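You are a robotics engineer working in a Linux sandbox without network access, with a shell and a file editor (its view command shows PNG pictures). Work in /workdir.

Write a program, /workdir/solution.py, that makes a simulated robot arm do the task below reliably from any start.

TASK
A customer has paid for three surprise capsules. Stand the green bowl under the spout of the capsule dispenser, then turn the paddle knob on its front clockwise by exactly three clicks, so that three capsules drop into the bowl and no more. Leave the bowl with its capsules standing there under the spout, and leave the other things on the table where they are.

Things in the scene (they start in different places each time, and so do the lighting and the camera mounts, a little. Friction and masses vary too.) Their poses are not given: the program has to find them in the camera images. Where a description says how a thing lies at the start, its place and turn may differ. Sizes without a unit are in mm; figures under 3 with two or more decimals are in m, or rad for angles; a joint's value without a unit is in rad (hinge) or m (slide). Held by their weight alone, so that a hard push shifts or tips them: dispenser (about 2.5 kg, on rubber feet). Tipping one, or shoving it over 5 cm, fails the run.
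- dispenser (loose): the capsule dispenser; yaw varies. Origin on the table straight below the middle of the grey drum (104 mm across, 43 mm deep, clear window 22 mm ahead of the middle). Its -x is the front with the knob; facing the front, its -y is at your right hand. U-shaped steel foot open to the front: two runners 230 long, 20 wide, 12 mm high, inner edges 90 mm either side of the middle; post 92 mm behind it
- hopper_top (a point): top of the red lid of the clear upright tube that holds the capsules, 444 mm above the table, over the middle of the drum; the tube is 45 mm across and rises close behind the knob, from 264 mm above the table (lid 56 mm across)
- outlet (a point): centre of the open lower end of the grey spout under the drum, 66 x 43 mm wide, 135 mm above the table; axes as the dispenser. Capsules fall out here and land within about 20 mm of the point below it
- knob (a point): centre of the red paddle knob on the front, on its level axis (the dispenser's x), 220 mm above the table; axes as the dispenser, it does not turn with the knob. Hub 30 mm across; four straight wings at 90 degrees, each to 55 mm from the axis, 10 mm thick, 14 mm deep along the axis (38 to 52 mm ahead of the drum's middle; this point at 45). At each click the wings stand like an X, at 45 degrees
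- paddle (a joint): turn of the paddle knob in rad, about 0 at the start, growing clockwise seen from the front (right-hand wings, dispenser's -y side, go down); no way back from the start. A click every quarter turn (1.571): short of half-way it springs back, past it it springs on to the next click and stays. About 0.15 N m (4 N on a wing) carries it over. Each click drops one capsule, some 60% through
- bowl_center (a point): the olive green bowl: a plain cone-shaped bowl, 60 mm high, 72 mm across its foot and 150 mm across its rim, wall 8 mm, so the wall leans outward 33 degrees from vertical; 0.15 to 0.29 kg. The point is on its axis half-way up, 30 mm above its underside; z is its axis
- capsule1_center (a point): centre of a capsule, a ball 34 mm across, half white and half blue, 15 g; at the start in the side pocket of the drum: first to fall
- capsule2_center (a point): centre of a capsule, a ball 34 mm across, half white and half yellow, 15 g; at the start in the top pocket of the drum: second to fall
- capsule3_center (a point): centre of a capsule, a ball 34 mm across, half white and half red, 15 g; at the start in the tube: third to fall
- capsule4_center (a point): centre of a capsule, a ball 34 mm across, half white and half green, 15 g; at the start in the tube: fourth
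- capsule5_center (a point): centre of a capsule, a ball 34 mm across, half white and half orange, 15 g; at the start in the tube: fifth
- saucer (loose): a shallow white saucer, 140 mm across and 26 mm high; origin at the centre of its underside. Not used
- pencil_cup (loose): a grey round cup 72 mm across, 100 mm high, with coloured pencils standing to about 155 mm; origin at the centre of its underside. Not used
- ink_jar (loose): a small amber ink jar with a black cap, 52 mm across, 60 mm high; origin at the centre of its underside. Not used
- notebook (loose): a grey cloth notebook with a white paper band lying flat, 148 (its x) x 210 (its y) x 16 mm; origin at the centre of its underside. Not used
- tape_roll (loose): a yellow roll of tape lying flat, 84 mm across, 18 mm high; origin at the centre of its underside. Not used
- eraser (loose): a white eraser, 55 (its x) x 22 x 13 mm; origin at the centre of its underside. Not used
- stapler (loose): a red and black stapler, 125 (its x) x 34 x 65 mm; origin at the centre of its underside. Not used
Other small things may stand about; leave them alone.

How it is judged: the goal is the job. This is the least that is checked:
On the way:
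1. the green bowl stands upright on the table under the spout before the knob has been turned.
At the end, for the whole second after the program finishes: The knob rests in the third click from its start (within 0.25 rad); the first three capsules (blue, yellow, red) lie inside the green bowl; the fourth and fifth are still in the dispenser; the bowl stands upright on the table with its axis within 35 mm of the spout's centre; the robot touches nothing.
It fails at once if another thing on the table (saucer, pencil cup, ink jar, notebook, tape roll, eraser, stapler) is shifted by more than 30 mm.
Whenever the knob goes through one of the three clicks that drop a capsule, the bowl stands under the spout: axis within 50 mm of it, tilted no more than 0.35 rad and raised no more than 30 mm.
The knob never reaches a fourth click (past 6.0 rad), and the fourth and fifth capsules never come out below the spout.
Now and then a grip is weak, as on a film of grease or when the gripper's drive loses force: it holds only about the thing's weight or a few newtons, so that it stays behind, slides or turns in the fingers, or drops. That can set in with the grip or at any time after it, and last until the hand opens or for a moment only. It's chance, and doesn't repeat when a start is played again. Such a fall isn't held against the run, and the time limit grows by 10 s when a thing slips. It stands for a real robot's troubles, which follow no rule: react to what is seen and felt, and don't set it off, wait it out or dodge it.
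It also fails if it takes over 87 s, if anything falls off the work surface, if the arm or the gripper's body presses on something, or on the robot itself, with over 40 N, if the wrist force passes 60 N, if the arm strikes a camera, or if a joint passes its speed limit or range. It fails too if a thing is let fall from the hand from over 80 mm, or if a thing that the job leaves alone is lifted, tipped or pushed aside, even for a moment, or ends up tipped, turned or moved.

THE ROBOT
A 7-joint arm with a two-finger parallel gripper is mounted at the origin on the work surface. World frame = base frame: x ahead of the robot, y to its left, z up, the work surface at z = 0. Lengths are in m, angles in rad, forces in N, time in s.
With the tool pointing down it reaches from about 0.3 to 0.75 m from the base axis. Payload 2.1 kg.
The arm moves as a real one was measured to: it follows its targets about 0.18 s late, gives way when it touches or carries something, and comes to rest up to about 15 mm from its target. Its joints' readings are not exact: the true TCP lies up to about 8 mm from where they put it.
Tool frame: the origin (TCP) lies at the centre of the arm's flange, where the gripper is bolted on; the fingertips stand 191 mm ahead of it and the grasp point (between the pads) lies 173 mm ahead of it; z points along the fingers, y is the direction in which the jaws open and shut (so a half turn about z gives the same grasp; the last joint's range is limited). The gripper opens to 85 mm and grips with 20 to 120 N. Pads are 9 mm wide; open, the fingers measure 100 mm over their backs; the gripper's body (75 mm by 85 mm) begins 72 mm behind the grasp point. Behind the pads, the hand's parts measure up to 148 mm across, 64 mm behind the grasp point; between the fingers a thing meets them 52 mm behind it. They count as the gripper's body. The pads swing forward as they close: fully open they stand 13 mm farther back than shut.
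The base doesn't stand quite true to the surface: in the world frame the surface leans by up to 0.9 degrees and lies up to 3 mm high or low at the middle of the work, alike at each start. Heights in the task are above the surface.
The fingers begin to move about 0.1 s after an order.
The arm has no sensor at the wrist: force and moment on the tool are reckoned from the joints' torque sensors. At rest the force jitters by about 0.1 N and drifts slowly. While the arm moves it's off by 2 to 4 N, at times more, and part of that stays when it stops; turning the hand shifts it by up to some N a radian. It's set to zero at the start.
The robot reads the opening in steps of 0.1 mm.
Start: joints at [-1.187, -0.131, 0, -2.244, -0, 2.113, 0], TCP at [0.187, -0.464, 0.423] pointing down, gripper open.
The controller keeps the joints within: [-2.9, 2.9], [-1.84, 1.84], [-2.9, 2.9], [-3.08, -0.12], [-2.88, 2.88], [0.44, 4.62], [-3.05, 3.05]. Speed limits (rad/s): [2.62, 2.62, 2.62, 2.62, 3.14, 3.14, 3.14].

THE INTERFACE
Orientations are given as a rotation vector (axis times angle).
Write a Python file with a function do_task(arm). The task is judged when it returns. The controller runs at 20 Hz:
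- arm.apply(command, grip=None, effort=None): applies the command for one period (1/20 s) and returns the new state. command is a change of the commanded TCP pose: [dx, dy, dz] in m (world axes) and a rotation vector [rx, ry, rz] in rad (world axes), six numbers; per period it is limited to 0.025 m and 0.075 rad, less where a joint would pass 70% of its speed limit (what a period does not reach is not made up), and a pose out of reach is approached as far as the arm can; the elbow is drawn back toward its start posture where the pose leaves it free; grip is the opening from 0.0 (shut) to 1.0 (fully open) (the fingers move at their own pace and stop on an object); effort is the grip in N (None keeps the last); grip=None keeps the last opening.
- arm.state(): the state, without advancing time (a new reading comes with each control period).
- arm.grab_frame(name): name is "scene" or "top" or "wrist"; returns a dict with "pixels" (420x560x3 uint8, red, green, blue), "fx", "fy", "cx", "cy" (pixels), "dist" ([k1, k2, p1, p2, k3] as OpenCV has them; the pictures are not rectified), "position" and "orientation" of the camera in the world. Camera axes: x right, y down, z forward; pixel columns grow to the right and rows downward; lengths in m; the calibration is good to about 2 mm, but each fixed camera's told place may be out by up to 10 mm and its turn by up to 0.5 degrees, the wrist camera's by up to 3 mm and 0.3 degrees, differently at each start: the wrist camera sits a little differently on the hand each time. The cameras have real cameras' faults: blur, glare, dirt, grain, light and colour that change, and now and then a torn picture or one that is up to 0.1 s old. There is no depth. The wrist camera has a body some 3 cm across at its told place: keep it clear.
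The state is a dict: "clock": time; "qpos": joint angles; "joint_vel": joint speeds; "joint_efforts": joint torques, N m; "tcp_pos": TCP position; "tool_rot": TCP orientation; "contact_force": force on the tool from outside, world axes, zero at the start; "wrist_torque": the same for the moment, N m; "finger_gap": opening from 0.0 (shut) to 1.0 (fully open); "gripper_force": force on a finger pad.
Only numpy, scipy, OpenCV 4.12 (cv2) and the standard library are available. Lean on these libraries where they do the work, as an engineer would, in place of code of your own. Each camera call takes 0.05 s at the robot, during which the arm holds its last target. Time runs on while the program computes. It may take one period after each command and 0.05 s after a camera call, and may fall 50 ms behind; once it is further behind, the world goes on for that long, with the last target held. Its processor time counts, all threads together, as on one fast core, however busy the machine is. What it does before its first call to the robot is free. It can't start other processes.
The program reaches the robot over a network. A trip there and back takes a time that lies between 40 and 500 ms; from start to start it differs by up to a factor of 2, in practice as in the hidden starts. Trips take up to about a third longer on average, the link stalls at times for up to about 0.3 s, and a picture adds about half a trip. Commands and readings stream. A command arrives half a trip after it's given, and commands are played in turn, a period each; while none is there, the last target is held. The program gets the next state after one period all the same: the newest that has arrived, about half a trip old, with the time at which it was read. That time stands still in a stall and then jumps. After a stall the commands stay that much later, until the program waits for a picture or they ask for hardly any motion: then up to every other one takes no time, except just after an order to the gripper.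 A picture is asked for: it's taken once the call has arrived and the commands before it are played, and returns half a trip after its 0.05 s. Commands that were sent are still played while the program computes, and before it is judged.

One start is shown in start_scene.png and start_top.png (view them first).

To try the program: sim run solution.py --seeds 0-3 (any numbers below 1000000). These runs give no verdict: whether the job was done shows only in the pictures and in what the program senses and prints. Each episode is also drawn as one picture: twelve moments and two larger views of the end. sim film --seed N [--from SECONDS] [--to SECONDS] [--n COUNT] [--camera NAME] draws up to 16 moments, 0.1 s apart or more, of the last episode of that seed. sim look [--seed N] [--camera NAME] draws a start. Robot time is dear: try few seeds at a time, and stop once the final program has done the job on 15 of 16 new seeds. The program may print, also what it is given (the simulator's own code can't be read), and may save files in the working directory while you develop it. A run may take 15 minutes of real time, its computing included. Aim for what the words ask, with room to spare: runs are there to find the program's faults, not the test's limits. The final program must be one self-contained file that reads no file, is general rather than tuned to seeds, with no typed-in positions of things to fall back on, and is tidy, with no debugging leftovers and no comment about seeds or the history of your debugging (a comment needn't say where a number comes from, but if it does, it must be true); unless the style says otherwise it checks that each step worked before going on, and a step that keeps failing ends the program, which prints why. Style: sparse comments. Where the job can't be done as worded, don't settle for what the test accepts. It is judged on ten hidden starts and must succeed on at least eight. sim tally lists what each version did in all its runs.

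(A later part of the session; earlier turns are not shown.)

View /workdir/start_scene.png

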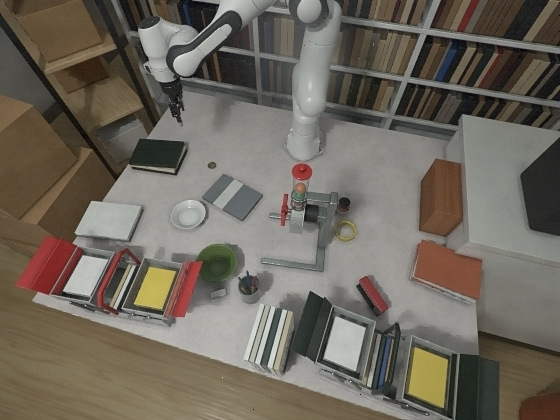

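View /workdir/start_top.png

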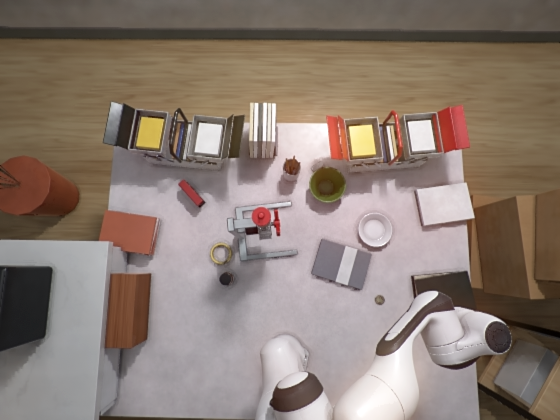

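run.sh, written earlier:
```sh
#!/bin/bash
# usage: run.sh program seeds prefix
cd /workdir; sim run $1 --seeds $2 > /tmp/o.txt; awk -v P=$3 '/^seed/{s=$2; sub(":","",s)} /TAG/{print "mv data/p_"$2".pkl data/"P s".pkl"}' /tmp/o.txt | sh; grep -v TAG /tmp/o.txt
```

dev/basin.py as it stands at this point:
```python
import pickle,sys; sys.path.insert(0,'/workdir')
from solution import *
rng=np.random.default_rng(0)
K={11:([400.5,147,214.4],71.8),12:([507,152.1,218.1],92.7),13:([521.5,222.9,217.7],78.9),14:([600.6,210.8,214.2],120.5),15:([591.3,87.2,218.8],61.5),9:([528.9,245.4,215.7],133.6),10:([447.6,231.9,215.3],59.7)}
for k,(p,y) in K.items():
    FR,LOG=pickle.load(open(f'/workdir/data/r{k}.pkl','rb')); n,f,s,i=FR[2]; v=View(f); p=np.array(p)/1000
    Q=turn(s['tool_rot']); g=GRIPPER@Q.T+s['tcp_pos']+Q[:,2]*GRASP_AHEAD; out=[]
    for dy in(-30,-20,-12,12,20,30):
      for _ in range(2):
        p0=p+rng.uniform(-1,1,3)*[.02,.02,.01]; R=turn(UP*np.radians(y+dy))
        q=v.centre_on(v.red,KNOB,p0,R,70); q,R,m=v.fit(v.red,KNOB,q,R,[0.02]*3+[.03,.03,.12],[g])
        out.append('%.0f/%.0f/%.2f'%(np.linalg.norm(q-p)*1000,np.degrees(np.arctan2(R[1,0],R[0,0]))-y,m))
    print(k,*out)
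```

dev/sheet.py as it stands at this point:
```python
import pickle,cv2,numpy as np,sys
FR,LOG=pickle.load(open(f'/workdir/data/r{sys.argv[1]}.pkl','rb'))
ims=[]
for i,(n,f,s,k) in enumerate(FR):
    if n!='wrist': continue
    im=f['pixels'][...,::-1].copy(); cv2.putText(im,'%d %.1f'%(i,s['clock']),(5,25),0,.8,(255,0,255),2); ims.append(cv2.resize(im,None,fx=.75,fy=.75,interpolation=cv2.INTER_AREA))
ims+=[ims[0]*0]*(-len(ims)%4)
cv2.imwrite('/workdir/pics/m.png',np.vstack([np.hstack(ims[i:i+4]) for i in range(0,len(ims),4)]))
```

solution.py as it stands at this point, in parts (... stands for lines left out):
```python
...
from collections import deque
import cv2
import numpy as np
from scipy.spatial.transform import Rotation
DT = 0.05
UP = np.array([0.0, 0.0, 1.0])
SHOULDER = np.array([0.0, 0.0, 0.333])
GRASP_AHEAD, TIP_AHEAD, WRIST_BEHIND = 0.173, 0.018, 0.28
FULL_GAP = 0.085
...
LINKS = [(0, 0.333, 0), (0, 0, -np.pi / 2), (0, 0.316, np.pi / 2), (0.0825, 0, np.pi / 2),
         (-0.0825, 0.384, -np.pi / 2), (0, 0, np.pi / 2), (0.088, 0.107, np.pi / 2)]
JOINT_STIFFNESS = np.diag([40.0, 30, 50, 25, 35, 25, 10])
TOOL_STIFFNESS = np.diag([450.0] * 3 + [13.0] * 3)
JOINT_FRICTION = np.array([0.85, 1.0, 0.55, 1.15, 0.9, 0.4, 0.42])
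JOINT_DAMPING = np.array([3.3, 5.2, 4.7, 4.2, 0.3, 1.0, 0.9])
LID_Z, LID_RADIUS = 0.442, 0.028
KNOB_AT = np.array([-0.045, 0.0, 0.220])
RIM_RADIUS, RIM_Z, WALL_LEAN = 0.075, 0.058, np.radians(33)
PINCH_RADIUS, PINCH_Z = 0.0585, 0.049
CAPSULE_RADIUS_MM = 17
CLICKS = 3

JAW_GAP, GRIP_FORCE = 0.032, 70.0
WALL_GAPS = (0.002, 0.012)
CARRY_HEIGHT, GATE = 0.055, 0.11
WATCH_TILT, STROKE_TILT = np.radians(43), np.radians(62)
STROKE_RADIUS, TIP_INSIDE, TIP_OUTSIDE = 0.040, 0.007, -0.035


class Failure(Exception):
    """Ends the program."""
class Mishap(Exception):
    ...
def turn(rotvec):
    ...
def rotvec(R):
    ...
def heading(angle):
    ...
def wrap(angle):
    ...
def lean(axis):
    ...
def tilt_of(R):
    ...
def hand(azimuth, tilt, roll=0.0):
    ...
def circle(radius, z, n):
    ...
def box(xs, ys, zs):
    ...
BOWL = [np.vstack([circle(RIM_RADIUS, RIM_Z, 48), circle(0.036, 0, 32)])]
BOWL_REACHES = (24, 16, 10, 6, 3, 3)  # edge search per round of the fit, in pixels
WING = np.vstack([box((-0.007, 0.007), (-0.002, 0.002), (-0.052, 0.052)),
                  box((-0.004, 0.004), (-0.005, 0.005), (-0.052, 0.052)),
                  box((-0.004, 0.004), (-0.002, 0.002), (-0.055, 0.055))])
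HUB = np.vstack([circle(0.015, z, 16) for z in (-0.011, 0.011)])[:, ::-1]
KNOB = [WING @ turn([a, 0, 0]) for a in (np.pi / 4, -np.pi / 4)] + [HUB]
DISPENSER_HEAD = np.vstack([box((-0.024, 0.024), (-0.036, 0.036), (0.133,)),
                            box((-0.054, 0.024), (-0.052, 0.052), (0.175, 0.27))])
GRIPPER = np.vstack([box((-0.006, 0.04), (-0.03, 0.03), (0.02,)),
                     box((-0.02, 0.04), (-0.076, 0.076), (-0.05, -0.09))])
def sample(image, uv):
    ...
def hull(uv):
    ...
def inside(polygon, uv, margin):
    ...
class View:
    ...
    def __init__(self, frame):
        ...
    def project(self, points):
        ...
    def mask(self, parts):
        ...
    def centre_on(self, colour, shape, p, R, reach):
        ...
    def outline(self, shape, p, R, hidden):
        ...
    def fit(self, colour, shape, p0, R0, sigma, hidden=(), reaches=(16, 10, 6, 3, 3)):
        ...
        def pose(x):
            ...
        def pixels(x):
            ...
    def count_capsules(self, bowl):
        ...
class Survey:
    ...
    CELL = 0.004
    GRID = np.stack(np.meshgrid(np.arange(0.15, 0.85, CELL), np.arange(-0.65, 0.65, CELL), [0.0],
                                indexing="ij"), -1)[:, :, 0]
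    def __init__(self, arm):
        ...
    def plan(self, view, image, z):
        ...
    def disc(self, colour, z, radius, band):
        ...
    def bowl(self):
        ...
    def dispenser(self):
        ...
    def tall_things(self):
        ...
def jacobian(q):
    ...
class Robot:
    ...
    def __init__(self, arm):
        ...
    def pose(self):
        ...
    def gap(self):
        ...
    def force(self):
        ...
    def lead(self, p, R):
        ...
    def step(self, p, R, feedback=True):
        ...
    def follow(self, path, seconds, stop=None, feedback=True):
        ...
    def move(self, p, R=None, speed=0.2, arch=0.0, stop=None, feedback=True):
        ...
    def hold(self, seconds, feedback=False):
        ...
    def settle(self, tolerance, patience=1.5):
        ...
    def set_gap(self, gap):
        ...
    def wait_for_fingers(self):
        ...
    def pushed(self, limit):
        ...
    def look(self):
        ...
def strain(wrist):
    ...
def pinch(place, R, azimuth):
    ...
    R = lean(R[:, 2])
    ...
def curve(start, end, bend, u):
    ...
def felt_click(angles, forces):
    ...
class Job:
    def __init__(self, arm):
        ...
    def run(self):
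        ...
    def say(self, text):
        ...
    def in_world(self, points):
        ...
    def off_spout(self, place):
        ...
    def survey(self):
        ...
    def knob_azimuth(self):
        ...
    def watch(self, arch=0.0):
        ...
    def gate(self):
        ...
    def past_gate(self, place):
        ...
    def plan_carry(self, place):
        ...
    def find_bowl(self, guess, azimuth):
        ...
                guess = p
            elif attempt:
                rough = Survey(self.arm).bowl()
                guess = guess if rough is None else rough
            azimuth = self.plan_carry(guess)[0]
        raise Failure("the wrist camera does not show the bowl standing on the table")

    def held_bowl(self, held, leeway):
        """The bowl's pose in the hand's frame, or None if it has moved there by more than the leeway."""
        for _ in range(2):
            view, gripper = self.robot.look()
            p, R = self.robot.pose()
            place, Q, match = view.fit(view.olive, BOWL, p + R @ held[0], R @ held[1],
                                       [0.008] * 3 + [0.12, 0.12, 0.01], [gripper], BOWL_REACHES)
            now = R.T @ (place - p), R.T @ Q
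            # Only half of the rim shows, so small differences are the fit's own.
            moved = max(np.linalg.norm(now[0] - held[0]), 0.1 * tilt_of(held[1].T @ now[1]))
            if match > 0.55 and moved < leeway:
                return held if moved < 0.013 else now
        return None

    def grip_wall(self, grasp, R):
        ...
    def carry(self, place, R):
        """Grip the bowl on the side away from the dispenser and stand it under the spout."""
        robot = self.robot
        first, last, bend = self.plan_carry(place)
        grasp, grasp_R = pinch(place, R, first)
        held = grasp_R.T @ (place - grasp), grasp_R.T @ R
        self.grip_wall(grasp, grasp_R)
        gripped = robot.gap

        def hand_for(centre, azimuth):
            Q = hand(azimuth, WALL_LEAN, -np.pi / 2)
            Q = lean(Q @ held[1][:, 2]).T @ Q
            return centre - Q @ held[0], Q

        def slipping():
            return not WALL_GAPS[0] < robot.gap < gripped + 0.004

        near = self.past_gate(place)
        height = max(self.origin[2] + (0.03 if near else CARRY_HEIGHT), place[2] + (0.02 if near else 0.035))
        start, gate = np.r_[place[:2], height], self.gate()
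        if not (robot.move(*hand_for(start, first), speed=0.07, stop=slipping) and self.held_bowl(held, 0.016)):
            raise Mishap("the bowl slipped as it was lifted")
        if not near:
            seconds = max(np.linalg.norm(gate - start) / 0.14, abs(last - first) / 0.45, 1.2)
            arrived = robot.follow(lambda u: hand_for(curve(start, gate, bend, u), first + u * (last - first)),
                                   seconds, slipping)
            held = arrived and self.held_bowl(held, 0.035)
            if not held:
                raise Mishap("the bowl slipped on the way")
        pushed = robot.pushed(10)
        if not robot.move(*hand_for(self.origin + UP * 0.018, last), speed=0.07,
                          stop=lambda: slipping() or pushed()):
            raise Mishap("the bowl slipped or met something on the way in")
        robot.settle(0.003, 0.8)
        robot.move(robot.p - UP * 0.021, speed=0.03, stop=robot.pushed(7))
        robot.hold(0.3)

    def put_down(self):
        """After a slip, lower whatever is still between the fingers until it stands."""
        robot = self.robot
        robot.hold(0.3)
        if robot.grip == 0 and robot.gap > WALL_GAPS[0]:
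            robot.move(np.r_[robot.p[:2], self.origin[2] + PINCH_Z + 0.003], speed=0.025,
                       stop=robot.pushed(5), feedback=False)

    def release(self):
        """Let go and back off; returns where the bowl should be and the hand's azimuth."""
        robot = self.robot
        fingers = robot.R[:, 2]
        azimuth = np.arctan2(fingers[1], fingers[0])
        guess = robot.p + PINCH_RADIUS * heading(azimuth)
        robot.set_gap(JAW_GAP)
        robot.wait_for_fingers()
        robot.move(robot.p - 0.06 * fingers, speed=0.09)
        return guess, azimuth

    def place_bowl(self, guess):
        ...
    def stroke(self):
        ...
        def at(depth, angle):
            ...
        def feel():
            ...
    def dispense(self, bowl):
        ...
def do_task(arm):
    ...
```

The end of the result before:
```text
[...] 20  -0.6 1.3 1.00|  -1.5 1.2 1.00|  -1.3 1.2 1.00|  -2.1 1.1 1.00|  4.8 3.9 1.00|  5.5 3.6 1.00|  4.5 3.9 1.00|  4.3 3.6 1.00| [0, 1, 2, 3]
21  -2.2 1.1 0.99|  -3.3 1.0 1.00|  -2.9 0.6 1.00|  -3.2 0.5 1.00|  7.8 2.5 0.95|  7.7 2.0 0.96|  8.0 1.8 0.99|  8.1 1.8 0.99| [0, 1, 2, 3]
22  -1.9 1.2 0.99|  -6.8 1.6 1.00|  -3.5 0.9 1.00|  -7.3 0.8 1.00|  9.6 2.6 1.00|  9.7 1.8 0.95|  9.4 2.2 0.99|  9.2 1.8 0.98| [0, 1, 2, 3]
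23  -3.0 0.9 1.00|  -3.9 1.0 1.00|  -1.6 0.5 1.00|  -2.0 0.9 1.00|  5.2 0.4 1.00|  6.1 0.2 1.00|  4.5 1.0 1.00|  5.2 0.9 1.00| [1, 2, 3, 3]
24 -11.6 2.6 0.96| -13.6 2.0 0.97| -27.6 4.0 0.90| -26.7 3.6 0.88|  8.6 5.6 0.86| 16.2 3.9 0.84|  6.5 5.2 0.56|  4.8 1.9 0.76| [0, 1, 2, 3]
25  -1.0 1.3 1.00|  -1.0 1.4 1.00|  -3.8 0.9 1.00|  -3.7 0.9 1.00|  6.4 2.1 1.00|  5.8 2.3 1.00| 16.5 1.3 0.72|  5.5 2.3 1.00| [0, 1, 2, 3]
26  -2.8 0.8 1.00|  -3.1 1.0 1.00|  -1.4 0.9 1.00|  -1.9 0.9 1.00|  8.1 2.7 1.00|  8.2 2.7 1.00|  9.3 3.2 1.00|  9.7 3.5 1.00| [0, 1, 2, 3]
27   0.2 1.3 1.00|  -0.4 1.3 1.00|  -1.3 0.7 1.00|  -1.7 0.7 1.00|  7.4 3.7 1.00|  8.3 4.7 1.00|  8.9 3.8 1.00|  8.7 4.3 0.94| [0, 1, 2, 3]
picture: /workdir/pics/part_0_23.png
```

```bash
cd /workdir; sed -i '/self.olive/d; s/view\.olive/view.green/' solution.py
cat > dev/h3.py <<'E'
import pickle,sys; sys.path.insert(0,'/workdir')
from solution import *
np.set_printoptions(precision=1,suppress=True,linewidth=200)
ims=[]
for k in range(20,28):
    FR,LOG=pickle.load(open(f'/workdir/data/r{k}.pkl','rb'))
    W=[(View(f),s) for n,f,s,i in FR if n=='wrist']; out=[]
    for v,s in W[2:4]:
        R=turn(s['tool_rot']); p=s['tcp_pos']+R[:,2]*GRASP_AHEAD
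        az=np.arctan2(R[1,2],R[0,2]); g,G=pinch(np.zeros(3),np.eye(3),az); p0,R0=p+R@G.T@-g,R@G.T
        P,B,m=v.fit(v.green,BOWL,p0,R0,[.008]*3+[.12,.12,.01],[GRIPPER@R.T+p],BOWL_REACHES)
        out+=[R.T@(P-p0)*1000,np.degrees(R.T@rotvec(B@R0.T)),R.T@(P+B[:,2]*.058-p0-R0[:,2]*.058)*1000]
    print(k,*out)
FR,LOG=pickle.load(open(f'/workdir/data/r23.pkl','rb'))
for n,f,s,i in FR[-5:-1]:
    v=View(f); c=np.array([.4836,.2775,-.0041+.026]); mm=np.mgrid[-72:73,-72:73].transpose(1,2,0)
    ims.append(sample(v.image,v.project(c+.001*mm@lean(v.pos-c)[:,:2].T))[...,::-1])
cv2.imwrite('/workdir/pics/m.png',cv2.resize(np.hstack(ims).clip(0,255).astype(np.uint8),None,fx=2,fy=2))
E
python3 dev/h3.py
```

View /workdir/pics/part_0_23.png

View /workdir/pics/m.png

```text
20 [ 0.3 -4.8  0. ] [-0.8  3.2 -2. ] [-3.6 -5.4  0.6] [ 0.2 -4.5 -0.3] [-1.1  3.2 -1.9] [-3.6 -5.3  0.4]
21 [ 2.7 -7.1  1.9] [-0.8 -2.   1.3] [ 5.1 -7.7  2.4] [ 2.9 -7.3  1.6] [-0.6 -1.4  0.9] [ 4.6 -7.8  1.9]
22 [ 5.2 -7.7  2.1] [ 0.4 -2.2  1.4] [ 7.8 -7.4  2. ] [ 5.5 -7.4  1.6] [-0.2 -1.8  1.2] [ 7.7 -7.5  1.7]
23 [ 1.3 -5.1  0. ] [-0.4 -0.1  0. ] [ 1.3 -5.4  0.3] [ 0.4 -4.4 -0.9] [-0.9 -0.4  0.2] [ 0.9 -5.1 -0.4]
24 [ 5.1 -6.5  2.5] [-4.5  2.9 -1.8] [  1.7 -10.2   5.3] [-3.1  3.4 -4.6] [-3.2 -3.4  2.2] [ 1.   0.8 -2.6]
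25 [ 5.1 -3.6  1.3] [-0.9 -1.6  1. ] [ 6.9 -4.3  1.8] [ 6.5 -9.7 11.7] [-1.   0.6 -0.4] [  5.8 -10.5  12.3]
26 [ 4.7 -6.4  1.7] [-0.3 -2.3  1.4] [ 7.4 -6.6  1.9] [ 3.7 -7.5  3.9] [ 0.1 -2.7  1.8] [ 7.  -7.4  3.9]
27 [ 0.5 -6.9 -2.9] [-1.2  2.9 -1.9] [-3.  -7.8 -2.1] [ 0.4 -6.7 -5.8] [-1.6  2.9 -1.9] [-3.1 -8.  -4.7]
```

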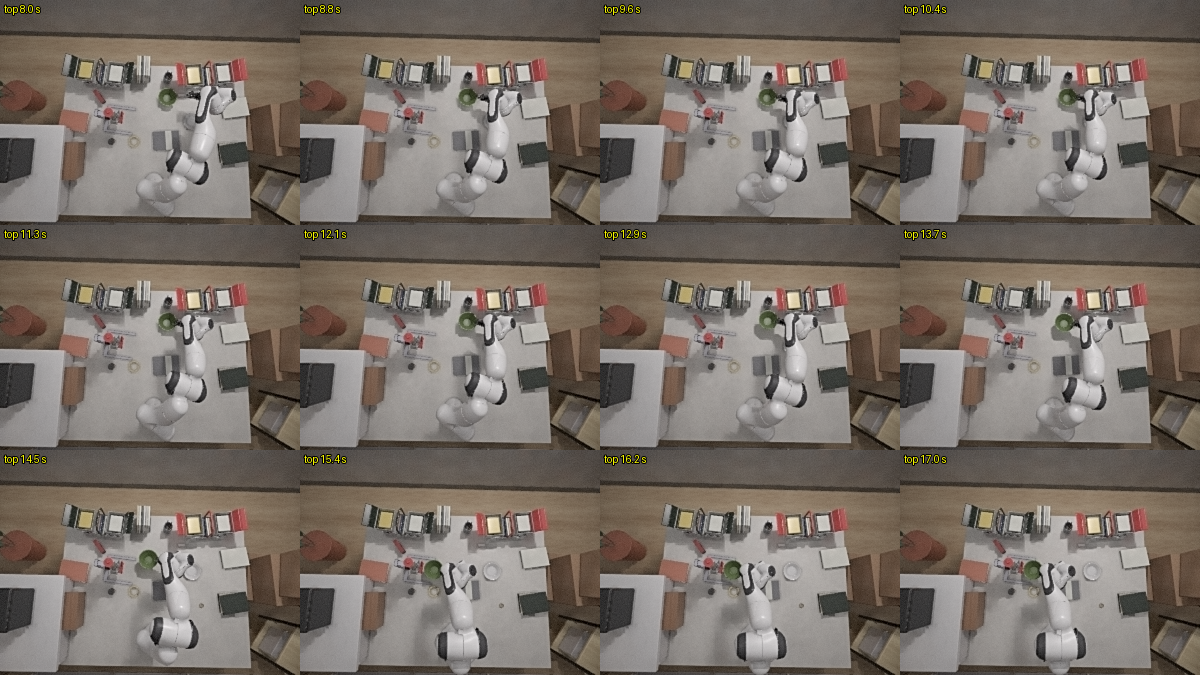

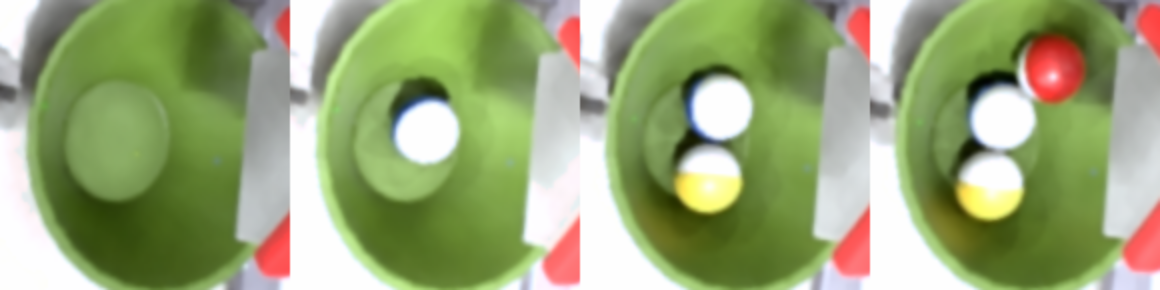

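```bash
cd /workdir; sed -i 's/self.held_bowl(held, 0.016)/self.held_bowl(held, 0.02)/; s/held if moved < 0.013 else now/held if moved < 0.016 else now/' solution.py
cat > dev/inj.py <<'E'
_J={}
_ji=Job.__init__
def _init(self,arm):
    _ji(self,arm); _J.clear(); _J.update(job=self,n=None)
Job.__init__=_init
def _apply(s,c,grip=None,effort=None):
    j=_J['job']; r=j.robot
    if _J['n'] is None and r.state['gripper_force']>30 and r.gap>.002 and r.pose()[0][2]>.06 and j.off_spout(r.pose()[0])-.058<TRIG:
        _J['n']=8; print('INJECT at',r.state['clock'])
    if _J['n']:
        _J['n']-=1; grip=0.2
    return s.a.apply(c,grip,effort)
_Rec.apply=_apply
E
inj(){ (cat solution.py dev/rec.py; echo "TRIG=$2"; cat dev/inj.py) > dev/full.py; dev/run.sh dev/full.py $1 i | grep -v "fit knob\|printed"; }
inj 12 0.28; inj 11 0.17; inj 16 0.9
```

```text
seed 12: ran (55.33 s, 0.08 s of it while the program computed)
  peaks (forces smoothed over 0.04 s; joint_speed as a share of its limit): {'wrist_N': 6.25, 'joint_speed': 0.36}
          fit bowl [ 465.7 -299.9   -4.3] d 6.3 tilt 1.1 m 0.99
          fit bowl [ 470.8 -292.1   47.2] d 12.9 tilt 4.1 m 0.95
    INJECT at 14.5917
     14.9 s  the bowl slipped on the way
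          fit bowl [495.3  51.1  -5.9] d 2.4 tilt 1.0 m 1.00
     18.2 s  the bowl is 146 mm from the spout's axis, tilted 1 degrees
          fit bowl [491.4  51.   51.3] d 3.9 tilt 2.4 m 1.00
          fit bowl [510.8  90.5  53.9] d 3.9 tilt 2.1 m 1.00
          fit bowl [503.2 199.5  -6.1] d 4.3 tilt 0.8 m 1.00
     30.6 s  the bowl is 3 mm from the spout's axis, tilted 1 degrees
     40.3 s  click felt, capsules seen in the bowl: 1
     47.0 s  click felt, capsules seen in the bowl: 2
     53.9 s  click felt, capsules seen in the bowl: 3
     53.9 s  done, with the bowl 3 mm from the spout's axis
seed 12 drawn, picture: /workdir/pics/film_44_12.png
1 run
seed 11: ran (47.73 s, 0.08 s of it while the program computed)
  peaks (forces smoothed over 0.04 s; joint_speed as a share of its limit): {'wrist_N': 9.7, 'joint_speed': 0.36}
          fit bowl [503.5 -48.   -7.2] d 6.0 tilt 0.5 m 1.00
          fit bowl [509.1 -40.5  51.4] d 12.1 tilt 3.1 m 0.99
    INJECT at 13.7333
          fit bowl [391.6 101.   33.6] d 24.4 tilt 2.2 m 1.00
          fit bowl [412.4 187.6  -5.7] d 10.4 tilt 0.7 m 1.00
     21.4 s  the bowl is 3 mm from the spout's axis, tilted 1 degrees
     31.3 s  click felt, capsules seen in the bowl: 1
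     38.5 s  click felt, capsules seen in the bowl: 2
     46.3 s  click felt, capsules seen in the bowl: 3
     46.3 s  done, with the bowl 3 mm from the spout's axis
seed 11 drawn, picture: /workdir/pics/film_45_11.png
1 run
seed 16: ran (54.31 s, 0.06 s of it while the program computed)
  peaks (forces smoothed over 0.04 s; joint_speed as a share of its limit): {'wrist_N': 5.07, 'joint_speed': 0.35}
          fit bowl [581.1  27.   -6.1] d 3.6 tilt 0.6 m 1.00
    INJECT at 11.8083
          fit bowl [580.6  17.3  14.5] d 41.3 tilt 18.9 m 0.92
          fit bowl [577.7  21.9  54.4] d 3.8 tilt 2.7 m 0.25
     13.2 s  the bowl slipped as it was lifted
          fit bowl [581.2  22.3  -6.5] d 1.1 tilt 0.6 m 1.00
     16.1 s  the bowl is 261 mm from the spout's axis, tilted 1 degrees
          fit bowl [579.6  26.   55.4] d 5.4 tilt 2.9 m 1.00
          fit bowl [465.4 152.7  52. ] d 4.5 tilt 2.9 m 0.99
          fit bowl [474.2 263.   -5. ] d 2.0 tilt 0.8 m 1.00
     28.9 s  the bowl is 2 mm from the spout's axis, tilted 1 degrees
     38.8 s  click felt, capsules seen in the bowl: 1
     46.0 s  click felt, capsules seen in the bowl: 2
     52.9 s  click felt, capsules seen in the bowl: 3
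     52.9 s  done, with the bowl 2 mm from the spout's axis
seed 16 drawn, picture: /workdir/pics/film_46_16.png
1 run
```

```bash
cd /workdir; python3 - <<'E'
import pickle,numpy as np
for k,a,b in(('i16',11.6,13.6),('i11',13.6,15.5),('i12',14.5,16)):
    FR,LOG=pickle.load(open(f'data/{k}.pkl','rb'))
    print(k,' '.join('%.2f:%.1f/%.0f/%.1f'%(l[3]['clock'],l[3]['finger_gap']*85,l[3]['gripper_force'],l[3]['contact_force'][2]) for l in LOG if a<l[3]['clock']<b))
for k in list(range(9,19))+list(range(20,28)):
    FR,LOG=pickle.load(open(f'data/r{k}.pkl','rb'))
    x=np.array([(l[3]['finger_gap']*85,l[3]['gripper_force']) for l in LOG[FR[4][3]-22:FR[5][3]+40]]); print(k,x.min(0).round(1),x.max(0).round(1),end=' | ')
E
cp data/i16.pkl data/r916.pkl; python3 dev/sheet.py 916; sim film --seed 12 --from 14.2 --to 23 --n 12 --camera wrist
```

View /workdir/pics/m.png

```text
i16 11.62:4.0/67/-3.6 11.66:4.0/67/-3.2 11.71:4.0/67/-3.3 11.76:3.9/62/-3.1 11.81:4.6/42/-2.6 11.87:3.4/72/-3.5 11.92:3.4/71/-2.4 11.97:3.4/71/-2.1 12.00:3.4/71/-1.2 12.07:4.9/33/0.2 12.11:10.6/0/-1.5 12.17:16.8/0/0.1 12.22:17.0/0/0.8 12.27:17.0/0/0.6 12.32:17.0/0/-0.5 12.62:0.8/27/-0.5 12.68:0.8/27/-0.5 12.72:0.8/27/-0.4 12.77:0.8/27/-0.5 12.82:0.8/27/-0.4 12.87:0.8/27/-0.5 13.16:0.8/27/-0.5 13.21:0.8/27/-0.5 13.27:0.8/27/-0.3 13.31:0.8/27/-0.4 13.36:0.8/27/-0.4 13.41:0.8/27/-0.4 13.47:0.8/27/-0.4 13.52:0.8/27/-0.3 13.56:0.8/27/-0.3
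i11 13.64:4.1/67/-2.5 13.68:4.1/67/-2.8 13.73:4.1/67/-2.5 13.79:4.1/67/-1.3 13.84:4.1/67/-2.9 13.89:4.1/67/-2.6 13.94:4.1/67/-0.8 13.98:4.1/67/-2.3 14.03:4.1/67/-2.2 14.07:4.1/67/-0.3 14.14:8.8/0/-0.1 14.19:15.8/0/-0.5 14.24:17.0/0/0.6 14.29:17.0/0/0.3 14.34:17.0/0/-0.3 14.38:17.0/0/-0.2 14.43:17.0/0/-0.5 14.49:17.0/0/-0.3 14.53:14.6/0/0.5 14.58:6.5/26/-3.7 14.64:2.2/67/-1.8 14.69:2.1/67/0.1 14.74:2.1/67/-0.2 14.79:2.1/67/-0.5 14.83:2.1/67/-0.5 14.89:2.1/67/-0.3 14.94:2.1/67/-0.3 14.99:2.1/67/-0.5 15.04:2.1/67/-0.8 15.09:2.1/67/-0.6 15.14:2.1/67/-0.4 15.19:2.1/67/-0.5
i12 14.54:4.2/52/-4.3 14.59:4.2/52/-1.6 14.64:4.2/52/-2.6 14.69:4.2/52/-2.6 14.74:4.2/52/-3.2 14.79:4.2/52/-3.5 14.83:4.2/52/-2.6 14.89:5.7/20/-3.7 14.94:12.6/0/-1.7 14.99:16.9/0/-1.4 15.04:17.0/0/0.0 15.08:17.0/0/-1.2 15.14:17.0/0/-1.0 15.19:17.1/5/4.4 15.24:17.1/2/1.5 15.29:15.7/9/0.3 15.34:9.2/29/-4.6 15.38:4.4/37/-4.9 15.44:2.0/68/-5.9 15.48:2.0/65/-1.3 15.54:2.0/66/-2.8 15.59:2.0/65/-2.9 15.64:3.5/37/-2.5 15.69:10.4/1/-0.4 15.74:17.9/0/-0.3 15.79:25.3/0/-0.4 15.84:31.5/0/-0.7 15.89:32.0/0/-1.4 15.94:32.0/0/-1.0 15.98:32.0/0/-0.7
9 [ 3.9 66.7] [ 3.9 67.5] | 10 [ 4.1 70.6] [ 4.1 71. ] | 11 [ 4.2 64.3] [ 4.4 66.9] | 12 [ 4.1 69.4] [ 4.2 70.2] | 13 [ 4.  67.6] [ 4.  67.8] | 14 [ 3.9 67.6] [ 4.  68.1] | 15 [ 3.9 70.4] [ 3.9 71.1] | 16 [ 4.3 69.1] [ 4.3 70.2] | 17 [ 3.9 69.7] [ 3.9 70.4] | 18 [ 4.1 69.2] [ 4.1 69.5] | 20 [ 3.7 65.1] [ 3.9 67.4] | 21 [ 4.2 66.6] [ 4.3 70.3] | 22 [ 4.1 65.5] [ 4.3 67.5] | 23 [3.4 9.4] [ 6.1 71.4] | 24 [ 4.1 68.4] [ 4.1 69.3] | 25 [ 3.9 66.3] [ 4.  66.5] | 26 [ 4.  65.2] [ 4.2 67.7] | 27 [ 4.3 70.7] [ 4.4 71. ] | picture: /workdir/pics/part_1_12.png
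```

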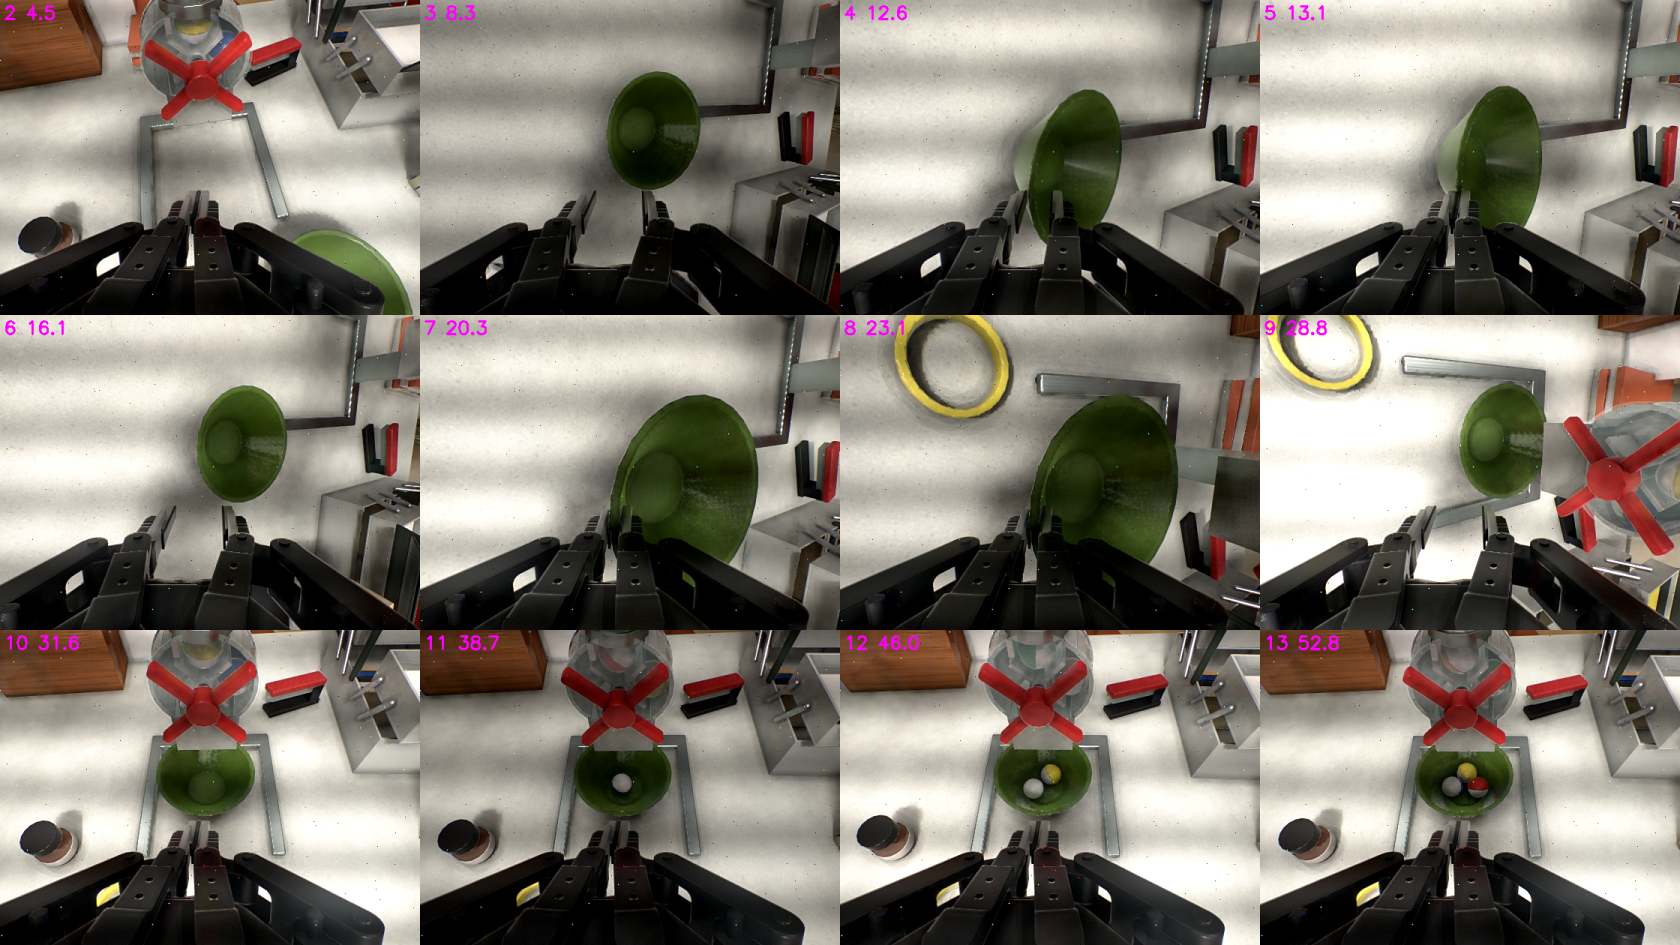

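```bash
cd /workdir; python3 - <<'E'
import pickle,numpy as np
for k,a,b in(('r23',10.8,13.4),('i12',10.8,13),('i16',10.8,11.9),('r22',11.5,14)):
    FR,LOG=pickle.load(open(f'data/{k}.pkl','rb'))
    print(k,' '.join('%.2f:%.1f/%.0f/z%.0f'%(l[3]['clock'],l[3]['finger_gap']*85,l[3]['gripper_force'],l[3]['tcp_pos'][2]*1000) for l in LOG if a<l[3]['clock']<b))
E
```

View /workdir/pics/part_1_12.png

```text
r23 10.82:32.0/0/z189 10.88:32.0/0/z189 10.93:32.0/0/z189 10.97:32.0/0/z189 11.03:27.3/0/z189 11.07:19.9/0/z189 11.12:12.4/0/z189 11.18:5.3/27/z189 11.22:3.6/70/z189 11.28:3.6/70/z189 11.32:3.6/70/z189 11.38:3.6/71/z189 11.43:4.1/58/z189 11.47:5.8/16/z189 11.53:6.1/10/z189 11.57:6.1/10/z189 11.62:6.1/10/z189 11.68:6.1/10/z189 11.72:6.1/10/z190 11.78:6.1/9/z190 11.82:4.2/40/z192 11.88:3.4/71/z194 11.93:3.4/71/z197 11.97:3.4/71/z201 12.02:3.4/71/z205 12.07:3.4/71/z211 12.12:3.4/71/z216 12.17:3.4/71/z221 12.22:3.4/71/z228 12.28:3.4/71/z233 12.32:3.4/71/z237 12.38:3.4/71/z241 12.43:3.4/71/z244 12.47:3.4/71/z246 12.52:3.4/71/z247 12.78:3.4/71/z248 12.78:3.4/71/z248 12.78:3.4/71/z248 12.98:3.4/71/z248 13.03:3.4/71/z248 13.10:3.4/71/z248 13.15:3.4/71/z248 13.20:3.4/71/z248 13.25:3.4/71/z248 13.30:3.4/71/z247 13.35:3.4/71/z247
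i12 10.83:32.0/0/z191 10.88:32.0/0/z191 10.94:30.6/0/z191 10.99:23.7/0/z191 11.03:17.4/0/z191 11.09:8.7/1/z191 11.14:4.3/66/z192 11.19:4.2/65/z192 11.24:4.2/65/z192 11.29:4.1/67/z192 11.33:4.1/61/z192 11.38:4.1/61/z192 11.43:4.1/61/z192 11.48:4.1/61/z192 11.54:4.1/61/z192 11.59:4.1/60/z193 11.64:4.1/59/z193 11.69:4.2/54/z194 11.74:4.2/52/z195 11.78:4.2/52/z197 11.84:4.2/52/z200 11.89:4.2/52/z203 11.94:4.2/52/z207 11.99:4.2/52/z212 12.04:4.2/52/z217 12.09:4.2/52/z222 12.14:4.2/52/z227 12.19:4.2/52/z232 12.24:4.2/52/z237 12.28:4.2/52/z240 12.34:4.2/52/z243 12.39:4.2/52/z245 12.69:4.2/52/z245 12.74:4.2/52/z245 12.79:4.2/52/z245 12.83:4.2/52/z245 12.88:4.2/52/z245 12.88:4.2/52/z245 12.99:4.2/52/z245
i16 10.82:30.6/0/z190 10.87:23.7/0/z190 10.91:17.4/0/z190 10.97:8.7/0/z190 11.02:4.2/67/z190 11.06:4.1/67/z191 11.11:4.1/67/z191 11.16:4.1/67/z191 11.22:4.1/67/z191 11.27:4.1/67/z191 11.32:4.1/67/z191 11.37:4.1/67/z191 11.42:4.1/67/z191 11.47:4.1/67/z191 11.51:4.0/67/z191 11.57:4.0/67/z192 11.62:4.0/67/z193 11.66:4.0/67/z195 11.71:4.0/67/z198 11.76:3.9/62/z202 11.81:4.6/42/z207 11.87:3.4/72/z213
r22 11.53:32.0/0/z189 11.57:32.0/0/z189 11.62:32.0/0/z189 11.68:32.0/0/z189 11.72:27.3/0/z189 11.76:22.3/0/z189 11.82:13.7/1/z189 11.87:6.4/19/z189 11.92:4.3/66/z189 11.97:4.3/66/z189 12.02:4.3/66/z189 12.07:4.3/66/z189 12.12:4.3/66/z189 12.17:4.3/66/z189 12.22:4.3/66/z189 12.27:4.2/66/z189 12.32:4.2/66/z189 12.38:4.2/66/z189 12.43:4.2/66/z189 12.47:4.1/67/z190 12.52:4.1/67/z191 12.57:4.1/67/z193 12.62:4.1/67/z196 12.68:4.1/67/z199 12.72:4.1/67/z203 12.77:4.1/67/z208 12.82:4.1/67/z213 12.88:4.1/67/z219 12.93:4.1/67/z225 12.97:4.1/67/z230 13.03:4.1/67/z234 13.07:4.1/67/z238 13.12:4.1/67/z241 13.17:4.1/67/z243 13.21:4.1/67/z244 13.57:4.1/67/z244 13.61:4.1/67/z244 13.64:4.1/67/z244 13.71:4.1/67/z244 13.77:4.1/67/z244 13.80:4.1/67/z244 13.87:4.1/67/z244 13.90:4.1/67/z244 13.97:4.1/67/z244
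```

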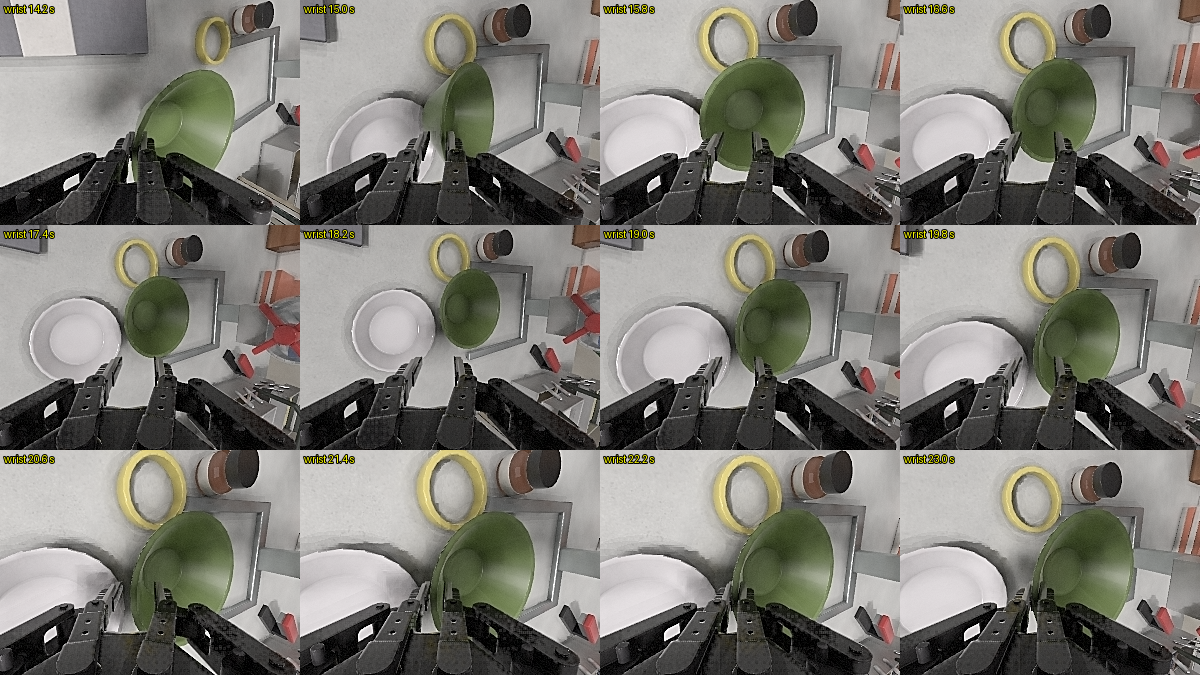

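```bash
cd /workdir; python3 - <<'E'
s=open('solution.py').read()
def rep(a,b):
    global s
    assert s.count(a)==1,a
    s=s.replace(a,b)
i=s.index("    def held_bowl("); j=s.index("    def release(")
s=s[:i]+'''    def grip_wall(self, place, R, azimuth):
        robot = self.robot
        grasp, Q = pinch(place, R, azimuth)
        robot.move(grasp - 0.05 * Q[:, 2], Q)
        robot.settle(0.004, 0.8)
        if not robot.move(grasp, speed=0.06, stop=robot.pushed(10)):
            raise Mishap("the fingers met something on the way to the bowl's wall")
        robot.settle(0.003, 0.6)
        robot.set_gap(0)
        robot.wait_for_fingers()
        if not 0.002 < robot.gap < 0.012:
            raise Mishap("the fingers did not close on the bowl's wall")
        self.held = Q.T @ (place - grasp), Q.T @ R

    def hand_for(self, place, azimuth):
        """The hand's pose that holds the bowl upright at this place."""
        offset, R = self.held
        Q = hand(azimuth, WALL_LEAN, -np.pi / 2)
        Q = lean(Q @ R[:, 2]).T @ Q
        return place - Q @ offset, Q

    def check_hold(self, leeway):
        """Look how the bowl sits in the hand. True if it has shifted but can still be carried."""
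        for _ in range(2):
            view, gripper = self.robot.look()
            p, Q = self.robot.pose()
            due, due_R = p + Q @ self.held[0], Q @ self.held[1]
            place, R, match = view.fit(view.green, BOWL, due, due_R, [0.008] * 3 + [0.12, 0.12, 0.01],
                                       [gripper], BOWL_REACHES)
            moved = max(np.linalg.norm(place - due), 0.1 * tilt_of(due_R.T @ R))
            if match > 0.5 and moved < leeway and self.robot.gap > 0.0015:
                if moved < 0.016:  # only half of the rim shows, so less than this may be the fit's own error
                    return False
                self.held = Q.T @ (place - p), Q.T @ R
                return True
        raise Mishap("the bowl slipped")

    def haul(self, way, seconds, leeway):
        """Carry the bowl along way(0..1) -> (place, azimuth); stop and look whenever the fingers give."""
        robot = self.robot
        reached = 0.0

        def path(u):
            nonlocal reached
            reached = resumed + u * (1 - resumed)
            return self.hand_for(*way(reached))

        for _ in range(5):
            resumed, gap, pushed = reached, robot.gap, robot.pushed(11)
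            arrived = robot.follow(path, seconds * np.sqrt(1 - resumed) + DT,
                                   lambda: abs(robot.gap - gap) > 0.0012 or pushed())
            if pushed():
                raise Mishap("the bowl or the hand met something")
            if self.check_hold(leeway):
                robot.move(*self.hand_for(*way(reached)), speed=0.05)
            if arrived:
                return
        raise Mishap("the bowl keeps shifting in the fingers")

    def carry(self, place, R):
        """Grip the bowl on the side away from the dispenser and stand it under the spout."""
        robot = self.robot
        first, last, bend = self.plan_carry(place)
        self.grip_wall(place, R, first)
        near = self.past_gate(place)
        height = max(self.origin[2] + (0.03 if near else CARRY_HEIGHT), place[2] + (0.02 if near else 0.035))
        raised = np.r_[place[:2], height]
        gate = raised if near else self.gate()
        hover = self.origin + UP * 0.018
        robot.move(*self.hand_for(place + UP * 0.04 * np.sin(tilt_of(R)), first), speed=0.05)
        self.haul(lambda u: (curve(place, raised, 0, u), first), 0.8, 0.02)
        if not near:
            seconds = max(np.linalg.norm(gate - raised) / 0.14, abs(last - first) / 0.45, 1.2)
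            self.haul(lambda u: (curve(raised, gate, bend, u), first + u * (last - first)), seconds, 0.035)
            first = last
        self.haul(lambda u: (curve(gate, hover, 0, u), first + u * (last - first)), 1.7, 0.035)
        robot.settle(0.003, 0.6)
        robot.move(robot.p - UP * 0.022, speed=0.03, stop=robot.pushed(7))
        robot.hold(0.3)

    def put_down(self):
        """After a mishap, lower whatever is still between the fingers until it stands."""
        robot = self.robot
        robot.hold(0.3)
        if robot.grip == 0 and robot.gap > 0.0015:
            robot.move(np.r_[robot.p[:2], self.origin[2] + PINCH_Z], speed=0.022,
                       stop=robot.pushed(4.5), feedback=False)

'''+s[j:]
# a tilted bowl is levelled in the course of the lift
rep("""        robot.move(*self.hand_for(place + UP * 0.04 * np.sin(tilt_of(R)), first), speed=0.05)
        self.haul(lambda u: (curve(place, raised, 0, u), first), 0.8, 0.02)
""","""        if tilt_of(R) > 0.05:
            place = curve(place, raised, 0, 0.5)
        robot.move(*self.hand_for(place, first), speed=0.04)
        self.haul(lambda u: (curve(place, raised, 0, u), first), 0.8, 0.02)
""")
rep("WALL_GAPS = (0.002, 0.012)\n","")
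open('solution.py','w').write(s)
E
inj(){ (cat solution.py dev/rec.py; echo "TRIG=$2"; cat dev/inj.py) > dev/full.py; dev/run.sh dev/full.py $1 i | grep -v "fit knob\|printed"; }
inj 12 0.36; inj 11 0.22;  inj 10 0.4
```

```text
seed 12: ran (49.77 s, 0.07 s of it while the program computed)
  peaks (forces smoothed over 0.04 s; joint_speed as a share of its limit): {'wrist_N': 8.94, 'joint_speed': 0.36}
          fit bowl [ 465.7 -300.3   -4.4] d 6.6 tilt 1.1 m 1.00
          fit bowl [ 471.1 -294.9   51.6] d 8.7 tilt 2.1 m 1.00
    INJECT at 14.025
          fit bowl [497.2  -5.6  44.5] d 12.2 tilt 6.8 m 1.00
          fit bowl [508.2  95.   43.1] d 13.1 tilt 6.8 m 1.00
          fit bowl [503.8 202.3   8.5] d 9.9 tilt 6.9 m 0.96
          fit bowl [502.2 208.1  -6.3] d 8.9 tilt 0.8 m 1.00
     23.6 s  the bowl is 11 mm from the spout's axis, tilted 1 degrees
     33.4 s  click felt, capsules seen in the bowl: 1
     40.8 s  click felt, capsules seen in the bowl: 2
     48.3 s  click felt, capsules seen in the bowl: 2
    Stopped: the knob went through 3 clicks, but the bowl shows 2 capsules.
seed 12 drawn, picture: /workdir/pics/film_47_12.png
1 run
seed 11: ran (60.34 s, 0.05 s of it while the program computed)
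  peaks (forces smoothed over 0.04 s; joint_speed as a share of its limit): {'wrist_N': 14.08, 'joint_speed': 0.36}
          fit bowl [503.3 -48.5  -6.6] d 4.4 tilt 0.5 m 1.00
          fit bowl [508.1 -56.   21.8] d 30.0 tilt 7.1 m 0.87
          fit bowl [508.1 -56.1  22.1] d 29.7 tilt 7.1 m 0.85
     13.3 s  the bowl slipped
          fit bowl [508.7 -30.3  -6.6] d 11.5 tilt 0.8 m 1.00
     16.4 s  the bowl is 239 mm from the spout's axis, tilted 1 degrees
          fit bowl [510.8 -29.   60.9] d 8.4 tilt 0.3 m 1.00
    INJECT at 23.0667
          fit bowl [439.5  57.3  50. ] d 29.1 tilt 10.6 m 1.00
          fit bowl [381.8  86.7  47.2] d 2.3 tilt 1.0 m 1.00
          fit bowl [415.3 189.8  12.8] d 1.8 tilt 1.2 m 1.00
          fit bowl [415.3 200.1  -5.4] d 13.2 tilt 0.6 m 1.00
     33.8 s  the bowl is 10 mm from the spout's axis, tilted 1 degrees
     44.1 s  click felt, capsules seen in the bowl: 1
     51.5 s  click felt, capsules seen in the bowl: 2
     58.9 s  click felt, capsules seen in the bowl: 3
     58.9 s  done, with the bowl 10 mm from the spout's axis
seed 11 drawn, picture: /workdir/pics/film_48_11.png
1 run
seed 10: ran (68.43 s, 0.06 s of it while the program computed)
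  peaks (forces smoothed over 0.04 s; joint_speed as a share of its limit): {'wrist_N': 17.78, 'joint_speed': 0.4}
          fit bowl [ 474.7 -257.3   -9.2] d 2.9 tilt 1.1 m 1.00
          fit bowl [ 463.5 -255.6   57.1] d 6.7 tilt 0.7 m 1.00
    INJECT at 17.2667
          fit bowl [442.   25.   42.5] d 13.6 tilt 7.9 m 1.00
          fit bowl [424.5 175.8  39.9] d 14.8 tilt 7.0 m 0.99
          fit bowl [478.9 269.3   7.7] d 12.7 tilt 7.1 m 1.00
          fit bowl [482.1 281.5  -7.9] d 12.4 tilt 0.8 m 1.00
     30.7 s  the bowl is 16 mm from the spout's axis, tilted 1 degrees
     36.2 s  the bowl or the hand met something
          fit bowl [470.5 272.6  -7.2] d 7.9 tilt 0.8 m 1.00
     41.1 s  the bowl is 2 mm from the spout's axis, tilted 1 degrees
     51.2 s  click felt, capsules seen in the bowl: 1
     59.6 s  click felt, capsules seen in the bowl: 2
     66.9 s  click felt, capsules seen in the bowl: 3
     66.9 s  done, with the bowl 1 mm from the spout's axis
seed 10 drawn, picture: /workdir/pics/film_49_10.png
1 run
```

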